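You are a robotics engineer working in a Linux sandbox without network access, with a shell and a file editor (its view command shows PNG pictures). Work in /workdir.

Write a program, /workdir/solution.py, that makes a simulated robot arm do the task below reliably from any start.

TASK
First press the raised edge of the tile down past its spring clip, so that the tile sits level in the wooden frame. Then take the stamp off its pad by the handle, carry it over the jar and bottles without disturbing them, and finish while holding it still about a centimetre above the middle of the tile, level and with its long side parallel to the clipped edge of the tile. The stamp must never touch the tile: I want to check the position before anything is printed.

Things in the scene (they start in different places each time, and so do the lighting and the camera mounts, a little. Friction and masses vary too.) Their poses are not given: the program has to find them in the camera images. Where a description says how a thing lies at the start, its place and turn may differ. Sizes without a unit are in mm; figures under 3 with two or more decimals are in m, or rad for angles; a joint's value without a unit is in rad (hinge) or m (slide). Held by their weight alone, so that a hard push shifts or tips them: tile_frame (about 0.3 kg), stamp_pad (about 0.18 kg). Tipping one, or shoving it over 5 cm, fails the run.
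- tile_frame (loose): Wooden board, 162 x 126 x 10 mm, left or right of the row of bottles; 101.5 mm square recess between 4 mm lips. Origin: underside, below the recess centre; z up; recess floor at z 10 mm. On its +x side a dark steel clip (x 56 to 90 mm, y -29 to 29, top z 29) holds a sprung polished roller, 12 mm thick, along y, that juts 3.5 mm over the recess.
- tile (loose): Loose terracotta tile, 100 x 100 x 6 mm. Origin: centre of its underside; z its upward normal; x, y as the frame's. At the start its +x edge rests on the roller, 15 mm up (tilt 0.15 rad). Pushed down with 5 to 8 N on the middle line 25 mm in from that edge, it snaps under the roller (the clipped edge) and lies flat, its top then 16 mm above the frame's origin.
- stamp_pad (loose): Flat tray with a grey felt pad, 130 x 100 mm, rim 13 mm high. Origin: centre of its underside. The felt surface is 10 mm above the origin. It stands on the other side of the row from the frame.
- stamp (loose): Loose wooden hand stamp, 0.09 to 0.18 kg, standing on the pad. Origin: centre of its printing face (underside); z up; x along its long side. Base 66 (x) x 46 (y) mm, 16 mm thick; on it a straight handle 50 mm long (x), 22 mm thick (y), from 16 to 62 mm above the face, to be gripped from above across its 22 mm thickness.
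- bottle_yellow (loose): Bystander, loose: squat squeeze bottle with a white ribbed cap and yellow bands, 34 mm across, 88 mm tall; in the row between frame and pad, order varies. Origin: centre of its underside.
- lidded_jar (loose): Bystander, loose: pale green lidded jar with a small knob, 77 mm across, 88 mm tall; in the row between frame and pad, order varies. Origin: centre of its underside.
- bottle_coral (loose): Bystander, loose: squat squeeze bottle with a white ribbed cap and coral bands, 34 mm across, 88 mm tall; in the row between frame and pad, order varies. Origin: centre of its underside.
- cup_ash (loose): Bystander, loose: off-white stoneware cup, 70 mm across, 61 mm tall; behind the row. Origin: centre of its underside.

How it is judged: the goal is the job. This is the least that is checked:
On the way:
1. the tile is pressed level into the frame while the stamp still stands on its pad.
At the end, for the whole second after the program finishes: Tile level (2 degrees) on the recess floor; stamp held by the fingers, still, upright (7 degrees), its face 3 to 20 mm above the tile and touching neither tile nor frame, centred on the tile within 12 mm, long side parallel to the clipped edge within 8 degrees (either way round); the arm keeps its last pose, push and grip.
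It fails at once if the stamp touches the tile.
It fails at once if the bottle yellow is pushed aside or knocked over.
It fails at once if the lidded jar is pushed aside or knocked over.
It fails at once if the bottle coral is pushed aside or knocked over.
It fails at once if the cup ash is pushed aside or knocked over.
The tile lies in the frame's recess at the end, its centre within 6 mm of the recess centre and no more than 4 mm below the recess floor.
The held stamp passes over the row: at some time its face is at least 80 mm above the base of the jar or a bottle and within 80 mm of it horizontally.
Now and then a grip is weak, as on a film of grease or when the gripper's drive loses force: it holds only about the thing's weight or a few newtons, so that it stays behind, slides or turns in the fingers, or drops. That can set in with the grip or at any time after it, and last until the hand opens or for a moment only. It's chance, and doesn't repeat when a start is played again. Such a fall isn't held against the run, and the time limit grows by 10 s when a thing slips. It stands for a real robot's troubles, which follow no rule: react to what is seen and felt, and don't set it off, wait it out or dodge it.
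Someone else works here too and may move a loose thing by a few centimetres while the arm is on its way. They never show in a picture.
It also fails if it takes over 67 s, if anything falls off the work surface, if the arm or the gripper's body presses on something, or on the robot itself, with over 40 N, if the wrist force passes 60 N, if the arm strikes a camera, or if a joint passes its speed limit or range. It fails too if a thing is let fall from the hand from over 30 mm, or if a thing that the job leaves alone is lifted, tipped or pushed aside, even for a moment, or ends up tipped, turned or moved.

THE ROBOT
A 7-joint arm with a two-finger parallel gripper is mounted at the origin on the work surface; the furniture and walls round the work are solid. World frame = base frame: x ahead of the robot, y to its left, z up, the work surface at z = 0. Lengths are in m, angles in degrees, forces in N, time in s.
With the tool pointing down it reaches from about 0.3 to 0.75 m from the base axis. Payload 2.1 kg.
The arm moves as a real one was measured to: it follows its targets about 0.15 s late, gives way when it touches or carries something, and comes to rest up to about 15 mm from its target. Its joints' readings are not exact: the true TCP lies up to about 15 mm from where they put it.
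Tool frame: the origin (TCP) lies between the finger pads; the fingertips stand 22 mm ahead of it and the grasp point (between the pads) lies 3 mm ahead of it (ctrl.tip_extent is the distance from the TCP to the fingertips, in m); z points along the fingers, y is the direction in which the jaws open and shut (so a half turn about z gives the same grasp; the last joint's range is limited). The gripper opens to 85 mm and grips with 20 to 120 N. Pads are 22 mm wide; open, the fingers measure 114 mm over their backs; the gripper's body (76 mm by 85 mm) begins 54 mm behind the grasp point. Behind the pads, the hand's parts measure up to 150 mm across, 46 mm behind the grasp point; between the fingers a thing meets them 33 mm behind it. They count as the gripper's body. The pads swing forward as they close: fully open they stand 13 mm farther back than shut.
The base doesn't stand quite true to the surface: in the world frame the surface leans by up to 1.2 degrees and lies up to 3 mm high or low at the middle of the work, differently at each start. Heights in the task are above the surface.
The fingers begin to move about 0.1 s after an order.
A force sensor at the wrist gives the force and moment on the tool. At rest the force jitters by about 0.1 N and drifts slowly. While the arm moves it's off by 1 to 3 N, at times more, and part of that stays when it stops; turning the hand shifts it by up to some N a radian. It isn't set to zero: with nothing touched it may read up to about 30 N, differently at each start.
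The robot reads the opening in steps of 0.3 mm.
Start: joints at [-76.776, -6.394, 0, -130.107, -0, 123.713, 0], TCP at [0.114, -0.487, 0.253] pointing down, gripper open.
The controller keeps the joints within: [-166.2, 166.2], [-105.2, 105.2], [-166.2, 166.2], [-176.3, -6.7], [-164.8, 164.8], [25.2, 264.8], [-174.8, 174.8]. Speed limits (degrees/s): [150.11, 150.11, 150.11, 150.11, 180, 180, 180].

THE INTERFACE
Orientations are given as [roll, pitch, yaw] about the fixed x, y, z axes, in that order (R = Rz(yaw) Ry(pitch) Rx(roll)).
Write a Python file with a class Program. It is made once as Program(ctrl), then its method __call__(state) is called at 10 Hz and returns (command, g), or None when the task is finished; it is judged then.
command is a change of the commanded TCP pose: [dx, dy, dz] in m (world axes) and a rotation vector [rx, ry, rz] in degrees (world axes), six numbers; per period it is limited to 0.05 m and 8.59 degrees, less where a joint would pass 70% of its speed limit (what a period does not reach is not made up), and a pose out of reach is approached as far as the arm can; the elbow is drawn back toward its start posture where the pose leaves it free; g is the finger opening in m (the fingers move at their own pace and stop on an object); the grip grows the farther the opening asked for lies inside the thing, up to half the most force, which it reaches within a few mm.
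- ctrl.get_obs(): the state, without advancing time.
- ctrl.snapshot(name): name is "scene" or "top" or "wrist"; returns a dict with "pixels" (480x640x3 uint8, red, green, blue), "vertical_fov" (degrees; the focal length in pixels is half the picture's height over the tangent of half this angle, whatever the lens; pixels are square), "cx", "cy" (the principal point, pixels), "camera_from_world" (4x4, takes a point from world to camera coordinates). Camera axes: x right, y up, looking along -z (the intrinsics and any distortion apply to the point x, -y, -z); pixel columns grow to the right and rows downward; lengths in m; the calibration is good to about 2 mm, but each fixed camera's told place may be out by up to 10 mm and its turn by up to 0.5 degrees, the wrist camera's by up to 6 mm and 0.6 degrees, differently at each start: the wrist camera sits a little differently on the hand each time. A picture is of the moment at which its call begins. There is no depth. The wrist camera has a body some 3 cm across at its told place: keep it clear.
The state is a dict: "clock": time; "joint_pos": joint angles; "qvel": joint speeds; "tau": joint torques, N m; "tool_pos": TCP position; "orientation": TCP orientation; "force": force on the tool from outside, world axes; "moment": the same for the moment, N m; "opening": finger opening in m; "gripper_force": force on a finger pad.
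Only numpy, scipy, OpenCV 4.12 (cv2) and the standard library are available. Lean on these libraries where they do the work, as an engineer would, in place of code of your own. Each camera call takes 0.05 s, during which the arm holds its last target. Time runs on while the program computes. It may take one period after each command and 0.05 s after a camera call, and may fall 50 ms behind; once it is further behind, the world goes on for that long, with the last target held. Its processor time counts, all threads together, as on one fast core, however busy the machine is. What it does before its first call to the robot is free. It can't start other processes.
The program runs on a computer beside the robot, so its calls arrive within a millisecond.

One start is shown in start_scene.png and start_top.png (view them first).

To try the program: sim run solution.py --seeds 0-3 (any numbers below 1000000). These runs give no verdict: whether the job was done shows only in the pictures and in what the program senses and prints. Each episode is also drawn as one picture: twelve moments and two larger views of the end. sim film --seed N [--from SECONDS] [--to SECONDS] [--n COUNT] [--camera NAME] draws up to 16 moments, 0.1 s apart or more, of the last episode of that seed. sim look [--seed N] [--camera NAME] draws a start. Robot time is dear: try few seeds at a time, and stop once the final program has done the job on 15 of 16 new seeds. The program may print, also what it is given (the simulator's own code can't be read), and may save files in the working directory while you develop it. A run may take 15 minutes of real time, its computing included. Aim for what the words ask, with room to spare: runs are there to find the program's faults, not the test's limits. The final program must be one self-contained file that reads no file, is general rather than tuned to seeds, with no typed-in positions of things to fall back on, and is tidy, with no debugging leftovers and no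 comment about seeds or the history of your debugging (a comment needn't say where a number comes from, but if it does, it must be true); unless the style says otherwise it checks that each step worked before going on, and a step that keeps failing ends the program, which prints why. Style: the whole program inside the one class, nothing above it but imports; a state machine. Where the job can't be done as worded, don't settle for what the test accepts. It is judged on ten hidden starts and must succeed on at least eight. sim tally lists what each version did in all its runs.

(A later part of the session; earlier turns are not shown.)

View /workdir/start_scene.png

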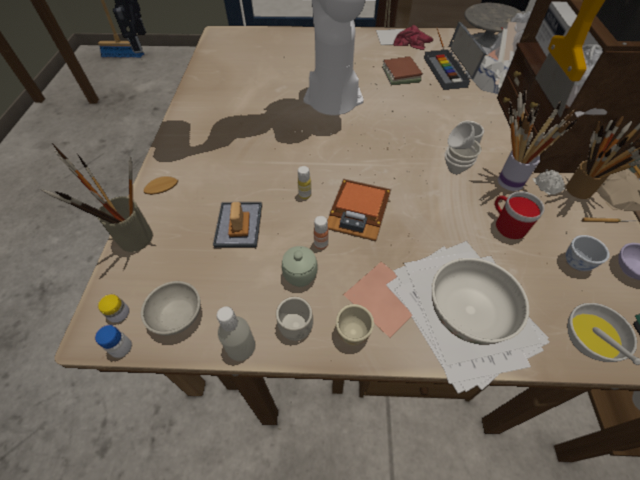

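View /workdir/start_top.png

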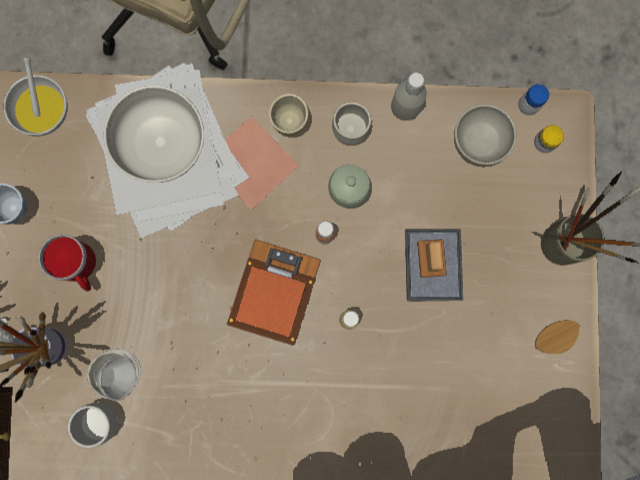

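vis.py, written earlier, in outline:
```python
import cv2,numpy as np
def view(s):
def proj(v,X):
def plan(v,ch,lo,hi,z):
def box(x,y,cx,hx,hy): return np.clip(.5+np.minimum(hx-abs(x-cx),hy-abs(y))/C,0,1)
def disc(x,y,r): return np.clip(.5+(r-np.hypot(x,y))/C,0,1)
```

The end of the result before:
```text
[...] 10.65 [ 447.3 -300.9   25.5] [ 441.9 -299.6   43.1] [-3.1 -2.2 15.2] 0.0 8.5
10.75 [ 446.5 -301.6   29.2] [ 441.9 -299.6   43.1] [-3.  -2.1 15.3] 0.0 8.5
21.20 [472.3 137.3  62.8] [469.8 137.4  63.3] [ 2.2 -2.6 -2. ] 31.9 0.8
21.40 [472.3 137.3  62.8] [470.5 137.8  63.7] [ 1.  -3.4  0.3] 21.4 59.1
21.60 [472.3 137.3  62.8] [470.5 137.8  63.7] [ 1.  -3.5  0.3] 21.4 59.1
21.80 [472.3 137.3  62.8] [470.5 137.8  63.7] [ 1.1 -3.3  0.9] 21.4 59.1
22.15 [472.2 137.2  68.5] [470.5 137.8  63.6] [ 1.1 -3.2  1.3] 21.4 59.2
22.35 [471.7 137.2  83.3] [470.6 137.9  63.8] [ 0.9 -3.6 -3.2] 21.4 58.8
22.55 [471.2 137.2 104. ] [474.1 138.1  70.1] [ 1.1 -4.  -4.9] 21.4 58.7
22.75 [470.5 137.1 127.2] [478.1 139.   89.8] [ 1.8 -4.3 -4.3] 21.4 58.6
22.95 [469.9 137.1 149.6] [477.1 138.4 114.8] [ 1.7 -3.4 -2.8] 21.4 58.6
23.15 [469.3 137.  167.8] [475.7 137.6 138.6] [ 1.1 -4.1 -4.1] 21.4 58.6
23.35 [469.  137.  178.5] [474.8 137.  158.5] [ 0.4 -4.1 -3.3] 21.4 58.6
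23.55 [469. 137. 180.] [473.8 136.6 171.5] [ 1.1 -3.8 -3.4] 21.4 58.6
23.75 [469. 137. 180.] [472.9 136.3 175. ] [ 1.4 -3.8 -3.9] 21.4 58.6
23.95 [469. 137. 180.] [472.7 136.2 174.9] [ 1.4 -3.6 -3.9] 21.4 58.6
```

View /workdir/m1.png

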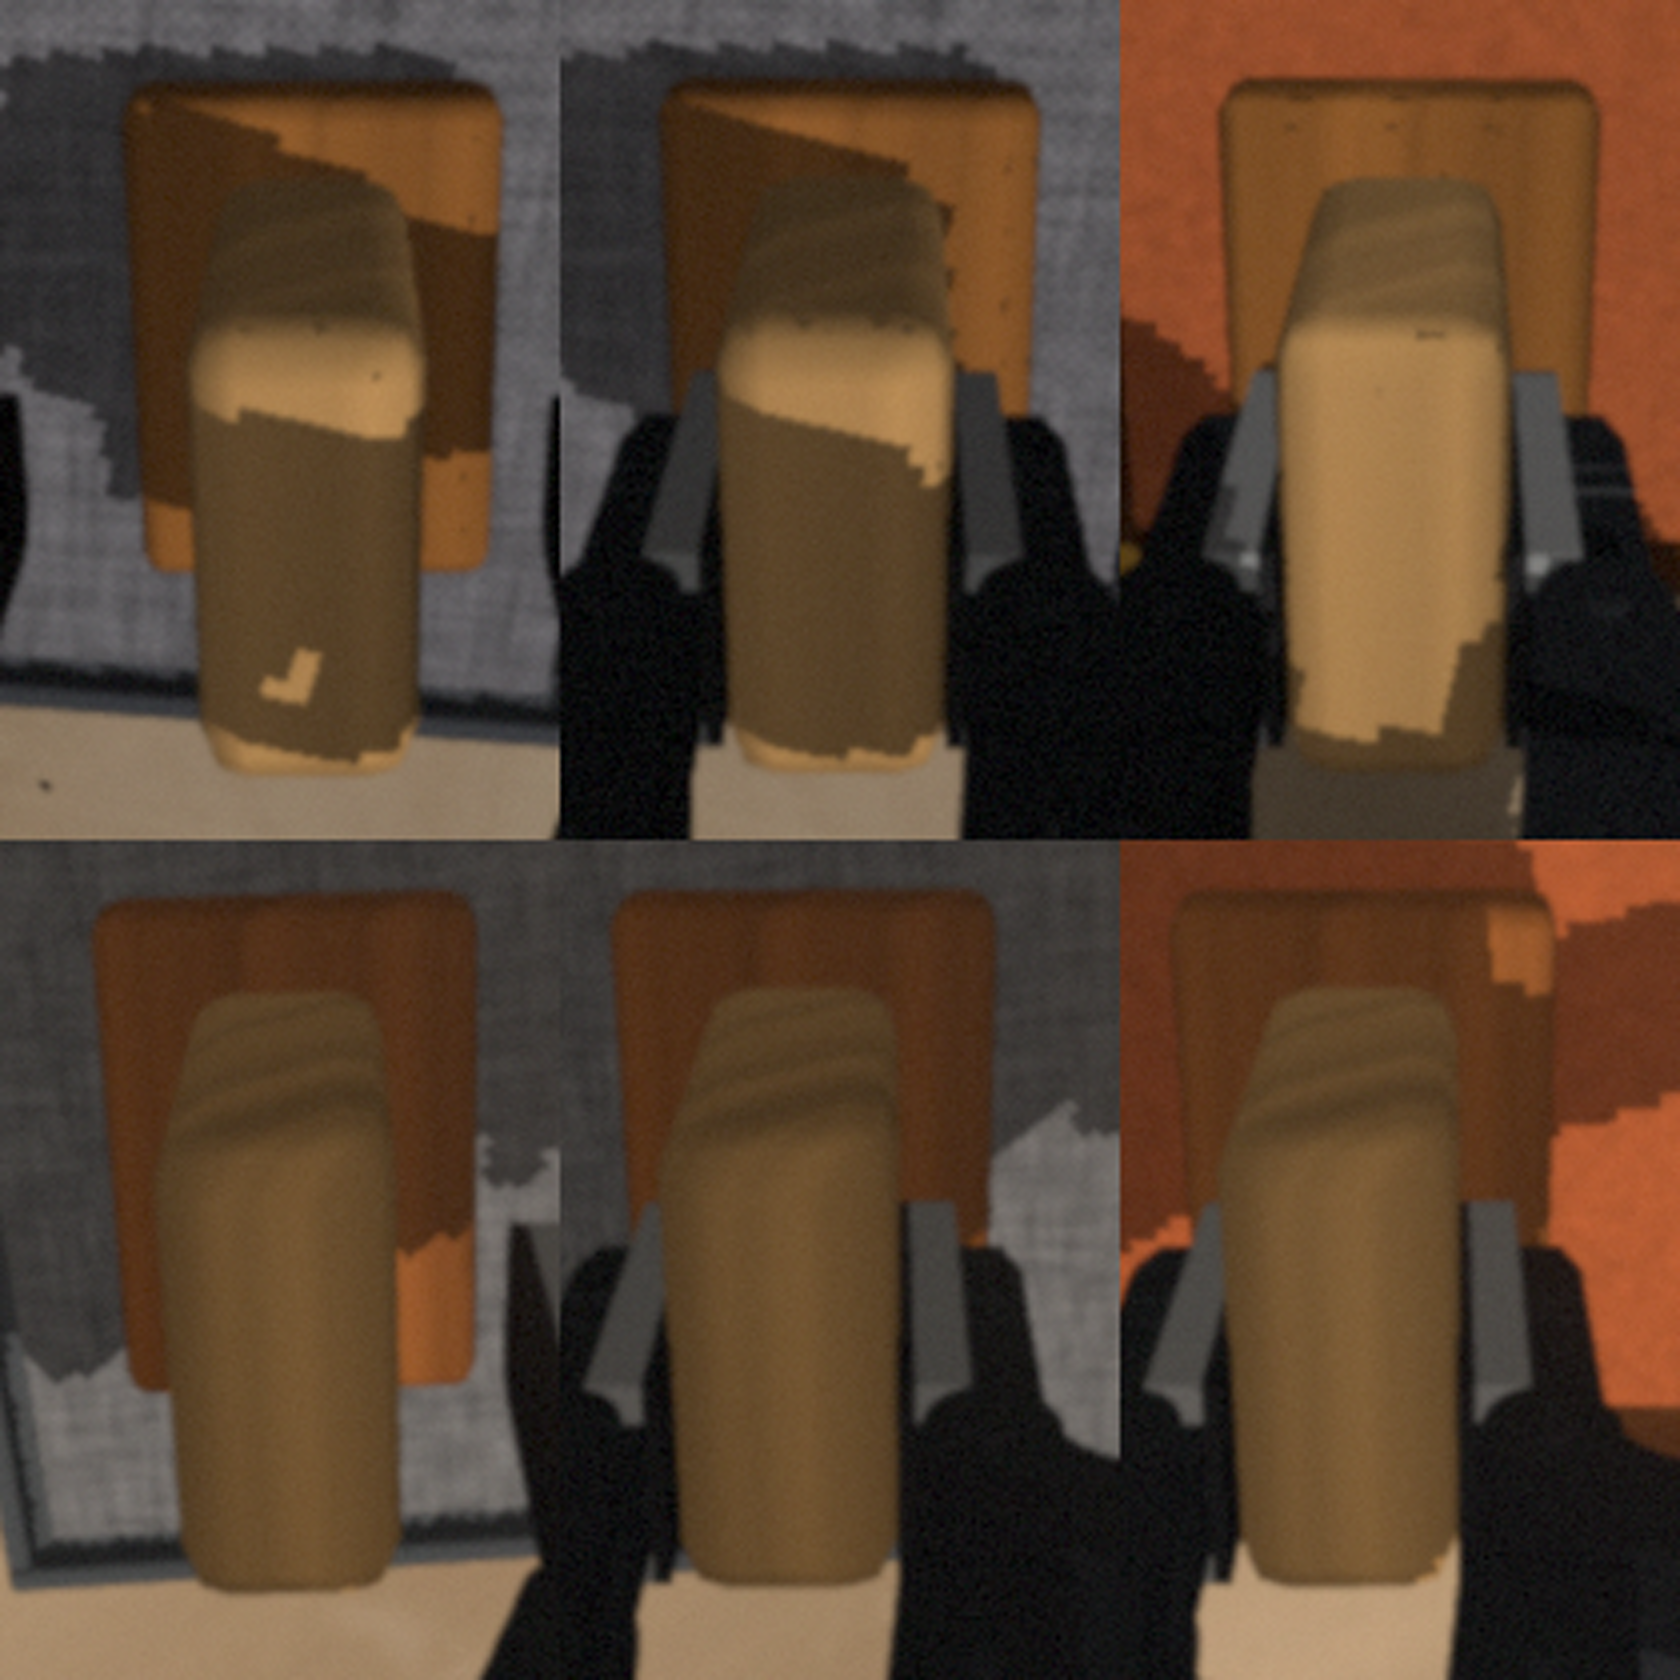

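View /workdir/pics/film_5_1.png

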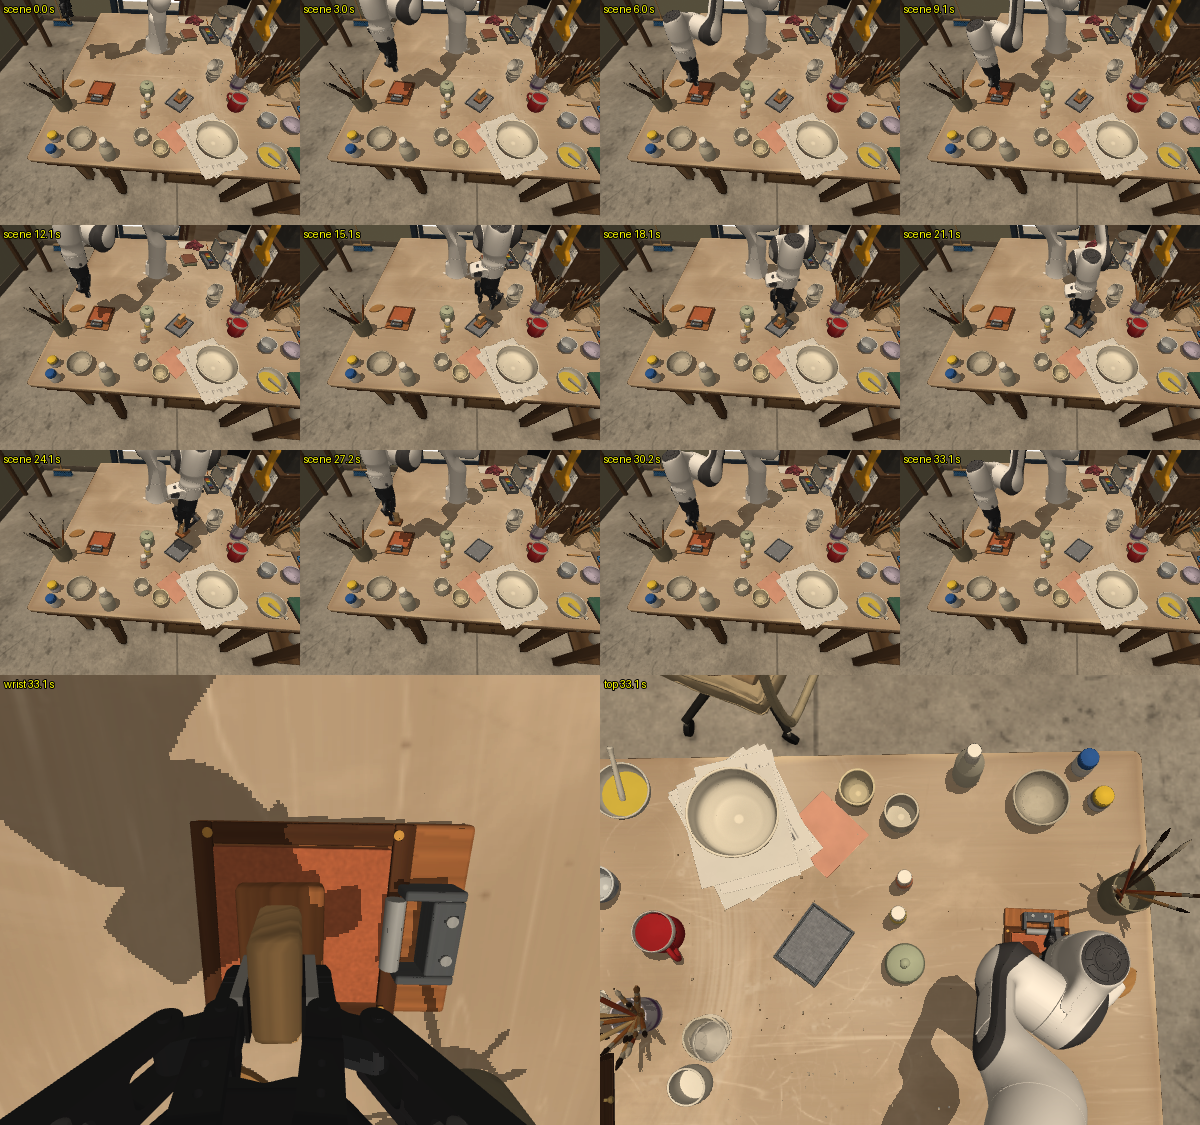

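```bash
cd /workdir; cat > fit.py <<'E'
import cv2,numpy as np,itertools,pickle,glob,time
from scipy.spatial.transform import Rotation as Rot
from scipy.optimize import least_squares
import vis
np.set_printoptions(precision=1,suppress=True,linewidth=200)
FRAME=[((-.063,-.063,0),(.063,.063,.014),0,(1,)),((.063,-.063,0),(.099,.063,.010),0,(0,))]
STAMP=[((-.033,-.023,.002),(.033,.023,.016),.003,(1,)),((-.025,-.011,.012),(.025,.011,.062),.005,())]
def view(s,shift=np.zeros(3)):
    s=dict(s);E=s['camera_from_world'].copy();E[:3,3]-=E[:3,:3]@shift;s['camera_from_world']=E
    v=vis.view(s);v['log']=np.log(cv2.GaussianBlur(s['pixels'].astype(np.float32),(0,0),.7)+3);v['f']=240/np.tan(np.radians(s['vertical_fov']/2));return v
def outline(v,model,R,p):
    hulls=[]
    for lo,hi,r,_ in model:
        C=np.array(list(itertools.product(*zip(np.add(lo,r),np.subtract(hi,r)))));uv=vis.proj(v,R.apply(C)+p)
        i=cv2.convexHull(uv.astype(np.float32),returnPoints=False)[:,0];d=np.roll(uv[i],-1,0)-uv[i];L=np.linalg.norm(d,axis=1)
        hulls.append((C[i],uv[i],np.c_[d[:,1],-d[:,0]]/L[:,None],L,r))
    out=[]
    for (C,uv,N,L,r),m in zip(hulls,model):
        for a,b,n,l in zip(C,np.roll(C,-1,0),N,L):
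            k=min(int(l/4),16)
            if k<2: continue
            X=a+(b-a)*((np.arange(k)+.5)/k)[:,None];W=R.apply(X)+p;sc=v['f']/(W@v['P'][2,:3]+v['P'][2,3]);q=vis.proj(v,W)+n*(r*sc)[:,None]
            ok=np.ones(k,bool)
            for j in m[3]:
                _,u2,n2,_,r2=hulls[j];ok&=((q[:,None]-u2)*n2).sum(2).max(1)>r2*sc+3
            out.append(np.c_[X,np.tile(n,(k,1)),q,r*sc][ok])
    o=np.vstack(out);return o[:,:3],o[:,3:5],o[:,5:7],o[:,7]
def edges(v,q,n,reach):
    s=np.arange(-reach-3,reach+3.1,.5);t=n[:,::-1]*[1,-1]
    prof=sum(cv2.remap(v['log'],(q[:,None]+n[:,None]*s[:,None]+k*t[:,None]).astype(np.float32),None,cv2.INTER_LINEAR,borderMode=cv2.BORDER_REPLICATE) for k in(-1.5,0,1.5))/3
    ch=np.diff(prof,axis=2);g=np.linalg.norm(ch[:,4:]-ch[:,:-4],axis=2)[:,4:-4];ss=s[6:-6]
    i=(g*np.exp(-.5*(ss/reach)**2)).argmax(1);r=np.arange(len(i))
    w=np.maximum(g-.6*g[r,i][:,None],0)*(abs(ss-ss[i][:,None])<2.1);d=(w*ss).sum(1)/(w.sum(1)+1e-9)
    lum=prof.mean(2);d+=BIAS*(lum[r,i+6+4]-lum[r,i+6-4])
    return d,g[r,i]>.07,np.exp(lum[r,i+11])
BIAS=.6
def fit(v,model,R0,p0,sig,reaches=(14,7,3,3),dark=0):
    x=np.zeros(6);pose=lambda x:(Rot.from_rotvec(x[3:])*R0,p0+x[:3])
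    for reach in reaches:
        X,n,q,rp=outline(v,model,*pose(x));d,ok,lo=edges(v,q,n,reach);ok&=lo>dark;tg=(q*n).sum(1)+d-rp
        def res(x):
            R,p=pose(x);return np.r_[((vis.proj(v,R.apply(X)+p)*n).sum(1)-tg)[ok],x/sig]
        x=least_squares(res,x,loss='cauchy',f_scale=reach/5,x_scale=sig,max_nfev=15).x
    e=res(x)[:-6];return *pose(x),(abs(e)<1).sum()/len(ok),np.median(abs(e)),(q+n*d[:,None])[ok],e
def calib(s):
    g=cv2.GaussianBlur(s['pixels'].astype(np.float32).mean(2),(0,0),.7)
    g=cv2.resize(g,None,fx=4,fy=4);bg=np.median(g[1200:1500,1000:1400]);bk=np.percentile(g[1800:],20);m=g<bk+.3*(bg-bk)
    out=[]
    for a,b in((160,260),(360,460)):
        n,l,st,_=cv2.connectedComponentsWithStats(m[290*4:385*4,a*4:b*4].astype(np.uint8));k=1+st[1:,4].argmax();x,y,w,h=st[k,:4]/4
        out.append((a+x+(w if a<300 else 0)-.5,290+y-.5))
    return np.array(out)
if __name__=='__main__':
  O=[]
  for f in sorted(glob.glob('d/p2*'))+glob.glob('d/start*'):
    if 'start' in f: D=pickle.load(open(f,'rb'));pics=[('s',D['state'],D)]
    else: log,pics=pickle.load(open(f,'rb'))
    _,st,S=pics[0];c=calib(S['wrist']);Rt=Rot.from_euler('xyz',st['orientation'],degrees=True);h=st['opening']/2
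    v=view(S['wrist'])
    def r(x):
        u=vis.proj(v,Rt.apply(np.array([[.011,h,.009],[.011,-h,.009],[-.011,h,.009],[-.011,-h,.009]])-x)+st['tool_pos']);return np.r_[u[:2,0]-c[:,0],u[2:,1]-c[:,1]]
    sh=least_squares(r,np.zeros(3),x_scale=.001).x;print(f,c.ravel(),sh*1e3,r(sh))
    for tag,st,S in pics[1:]:
        Rt=Rot.from_euler('xyz',st['orientation'],degrees=True);v=view(S['wrist'],Rt.apply(sh));tp=st['tool_pos'];im=cv2.resize(S['wrist']['pixels'][...,::-1],None,fx=2,fy=2)
        for name,model in(('frame',FRAME),('stamp',STAMP)):
            if name=='frame' and tag[:4] not in('fram','pres','over') or name=='stamp' and tag[:4] in('fram','pres'):continue
            if name=='frame' or tag[:5]=='stamp':
                sc,p,yaw=vis.search(v,name,tp[:2]-.08,tp[:2]+.08,np.arange(-60,60,4))[0][:3];p[2]=0 if name=='frame' else .01;R=Rot.from_euler('z',yaw,degrees=True)
            elif tag=='around': R,p=last
            else: R,p=Rt*inh[0],Rt.apply(inh[1])+tp
            t=time.process_time();R,p,fr,e,q,E=fit(v,model,R,p,np.array([.05,.05,.05,.01,.01,.5]),dark=25 if name=='frame' else 0);t=time.process_time()-t
            if name=='stamp': last=R,p;inh=Rt.inv()*R,Rt.inv().apply(p-tp)
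            print('%10s'%tag,name,'%.2f'%sc,p*1e3,R.as_euler('xyz',degrees=True),'%.2f %.2f t%.3f'%(fr,e,t),'tool',Rt.inv().apply(p-tp)*1e3,(Rt.inv()*R).as_euler('xyz',degrees=True))
            for a,b in zip(q,E):cv2.circle(im,tuple((a*2+1).astype(int)),2,(0,255,0) if abs(b)<1 else (0,0,255),-1)
        if tag in('frame_lo','around','over3'):O.append(im[280:840,250:1030])
  cv2.imwrite('m1.png',np.hstack([np.vstack(O[:3]),np.vstack(O[3:])]))
E
OMP_NUM_THREADS=1 python3 fit.py
```

View /workdir/m1.png

```text
d/p2_370.pkl [209.  317.8 402.  319. ] [-4.9  0.6  2.5] [ 0.  -0.   0.7 -0.7]
  frame_hi frame 0.89 [ 497.8 -159.1   -7.8] [-0.2  0.2 11. ] 0.90 0.12 t0.015 tool [-10.7   5.  167.1] [179.6   0.1 -90. ]
  frame_lo frame 0.77 [ 498.2 -157.    -6.5] [-0.3  0.1 11. ] 0.82 0.11 t0.015 tool [-7.8 19.7 91.8] [179.9   0.6 -89.8]
   pressed frame 0.58 [ 496.1 -156.    -5.6] [-0.8 -4.7 11.7] 0.67 0.11 t0.021 tool [-7.9 22.3 44.2] [179.3   5.6 -91.4]
 frame_hi2 frame 0.90 [ 498.  -158.8   -7.4] [-0.5  0.3 11. ] 0.92 0.12 t0.016 tool [-37.6   4.3 165. ] [-179.    -0.3  -91.5]
  stamp_hi stamp 0.93 [444.6 220.8   6.4] [ 5.4 -0.7 15.5] 0.76 0.17 t0.017 tool [-19.6  10.3 153.3] [-174.9    0.4   -6.5]
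  stamp_lo stamp 0.92 [443.6 221.9   9.1] [ 0.2 -0.  15.4] 0.99 0.13 t0.012 tool [ -2.2  -2.9 105.9] [-179.6    0.6   -0.3]
    around stamp 0.92 [442.7 223.   10.3] [ 0.3  0.1 15.5] 0.92 0.19 t0.015 tool [-4.6 -3.2 52.6] [-179.7    0.7   -0.3]
   gripped stamp 0.92 [443.7 220.2  10.6] [ 0.5 -0.2 15.2] 0.64 0.39 t0.024 tool [-5.  -0.3 52.6] [-179.3    0.8    0.1]
    lifted stamp 0.92 [449.2 220.4 122.6] [ 0.8 -2.4 16.7] 0.63 0.65 t0.019 tool [-4.5 -1.1 53. ] [-178.5    0.9   -1.2]
      over frame 0.84 [ 498.8 -159.3   -8.1] [ 0.1 -0.  10.9] 0.78 0.11 t0.014 tool [-10.6   1.2 185.6] [-178.6   -0.7  -89.3]
      over stamp 0.84 [ 499.4 -161.8  125. ] [  1.7  -2.3 -78. ] 0.59 0.53 t0.022 tool [-4.9 -0.6 52.6] [-179.     0.9   -0.5]
     over2 frame 0.78 [ 498.7 -157.6   -7. ] [-0.  0. 11.] 0.87 0.10 t0.013 tool [ -6.9  -6.8 125.3] [-179.8    1.4  -89.8]
     over2 stamp 0.78 [ 494.9 -160.1   65.8] [ -0.3  -1.  -78. ] 0.61 0.59 t0.019 tool [-4.9 -0.8 52.6] [-178.9    0.8   -0.8]
     over3 frame 0.73 [ 499.  -156.3   -6. ] [-0.1  0.1 11.1] 0.78 0.11 t0.016 tool [-7.2 -6.3 84.9] [-180.     1.1  -89.9]
     over3 stamp 0.73 [ 494.7 -159.2   26.6] [ -0.1  -0.8 -77.8] 0.59 0.60 t0.021 tool [-5.  -0.9 52.4] [-178.9    0.8   -1. ]
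d/p2_635.pkl [196.2 316.8 393.  316.5] [-2.6 -4.   4.8] [-0.   0.  -0.1  0.1]
  frame_hi frame 0.87 [ 424.5 -294.7   -3. ] [-1.2  2.  -2.7] 0.96 0.15 t0.015 tool [  3.4  -8.4 163.2] [178.2  -1.6 -86.3]
  frame_lo frame 0.76 [ 425.6 -293.    -1.8] [-1.3  1.7 -2.5] 0.91 0.19 t0.016 tool [-5.8 16.3 87.1] [178.6  -1.2 -88.3]
   pressed frame 0.59 [ 428.5 -291.4    1.2] [-0.5  3.  -2.6] 0.63 0.21 t0.021 tool [-8.  13.  42.1] [179.6  -2.2 -88.3]
 frame_hi2 frame 0.89 [ 424.1 -294.8   -2.9] [-1.4  2.1 -2.5] 0.90 0.16 t0.014 tool [-37.3   0.9 161.1] [-179.8   -2.2  -90. ]
  stamp_hi stamp 0.89 [469.9 142.1   4.4] [  6.4   1.1 -36.9] 0.68 0.26 t0.016 tool [  9.4   5.2 155.5] [-173.9   -0.8   -2.5]
  stamp_lo stamp 0.86 [467.7 143.4   7.8] [ -0.9   0.1 -37.4] 1.00 0.13 t0.017 tool [ -4.1  -6.5 107.6] [179.8   0.2  -1.5]
    around stamp 0.86 [467.  145.2   9. ] [ -0.8   0.3 -37. ] 0.76 0.28 t0.017 tool [-6.3 -5.1 54.3] [179.9   0.3  -2. ]
   gripped stamp 0.86 [464.5 141.6   9.3] [ -0.3  -0.3 -38.2] 0.77 0.31 t0.021 tool [-6.8  0.3 54.4] [-179.7    0.6   -0.6]
    lifted stamp 0.86 [468.5 139.6 120.2] [  0.6  -1.8 -37.9] 0.76 0.41 t0.014 tool [-6.7  0.2 54.6] [-179.7    0.4   -0.7]
      over frame 0.83 [ 424.9 -295.4   -3.3] [-0.8  1.7 -2.6] 0.79 0.13 t0.016 tool [ -9.9  -3.1 180. ] [-179.3   -2.3  -88.3]
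      over stamp 0.83 [ 420.5 -295.4  122.3] [  1.   -1.8 -89.9] 0.74 0.44 t0.015 tool [-6.6  0.1 54.5] [-179.5    0.3   -0.9]
     over2 frame 0.77 [ 426.2 -293.5   -1. ] [-1.1  2.4 -2.5] 0.87 0.19 t0.020 tool [ -5.7 -11.3 118.5] [179.   -1.  -88.9]
     over2 stamp 0.77 [ 416.4 -292.    63. ] [ -1.   -0.4 -90.5] 0.72 0.39 t0.014 tool [-6.8  0.2 54.7] [-179.5    0.3   -0.9]
     over3 frame 0.72 [ 426.  -292.3   -3. ] [-0.4  0.2 -2.3] 0.69 0.15 t0.020 tool [ -6.  -10.1  81.2] [179.6   1.1 -89.1]
     over3 stamp 0.72 [ 416.4 -291.2   23.9] [ -0.9  -0.3 -90.7] 0.76 0.29 t0.017 tool [-6.9  0.2 54.5] [-179.6    0.3   -0.7]
d/start_4461.pkl [196.  316.8 393.  316.5] [-2.5 -4.   5. ] [-0.   0.  -0.1  0.1]
d/start_11732.pkl [209.  319.8 406.  319. ] [-3.6  1.6  5.4] [-0.   0.  -0.3  0.3]
```

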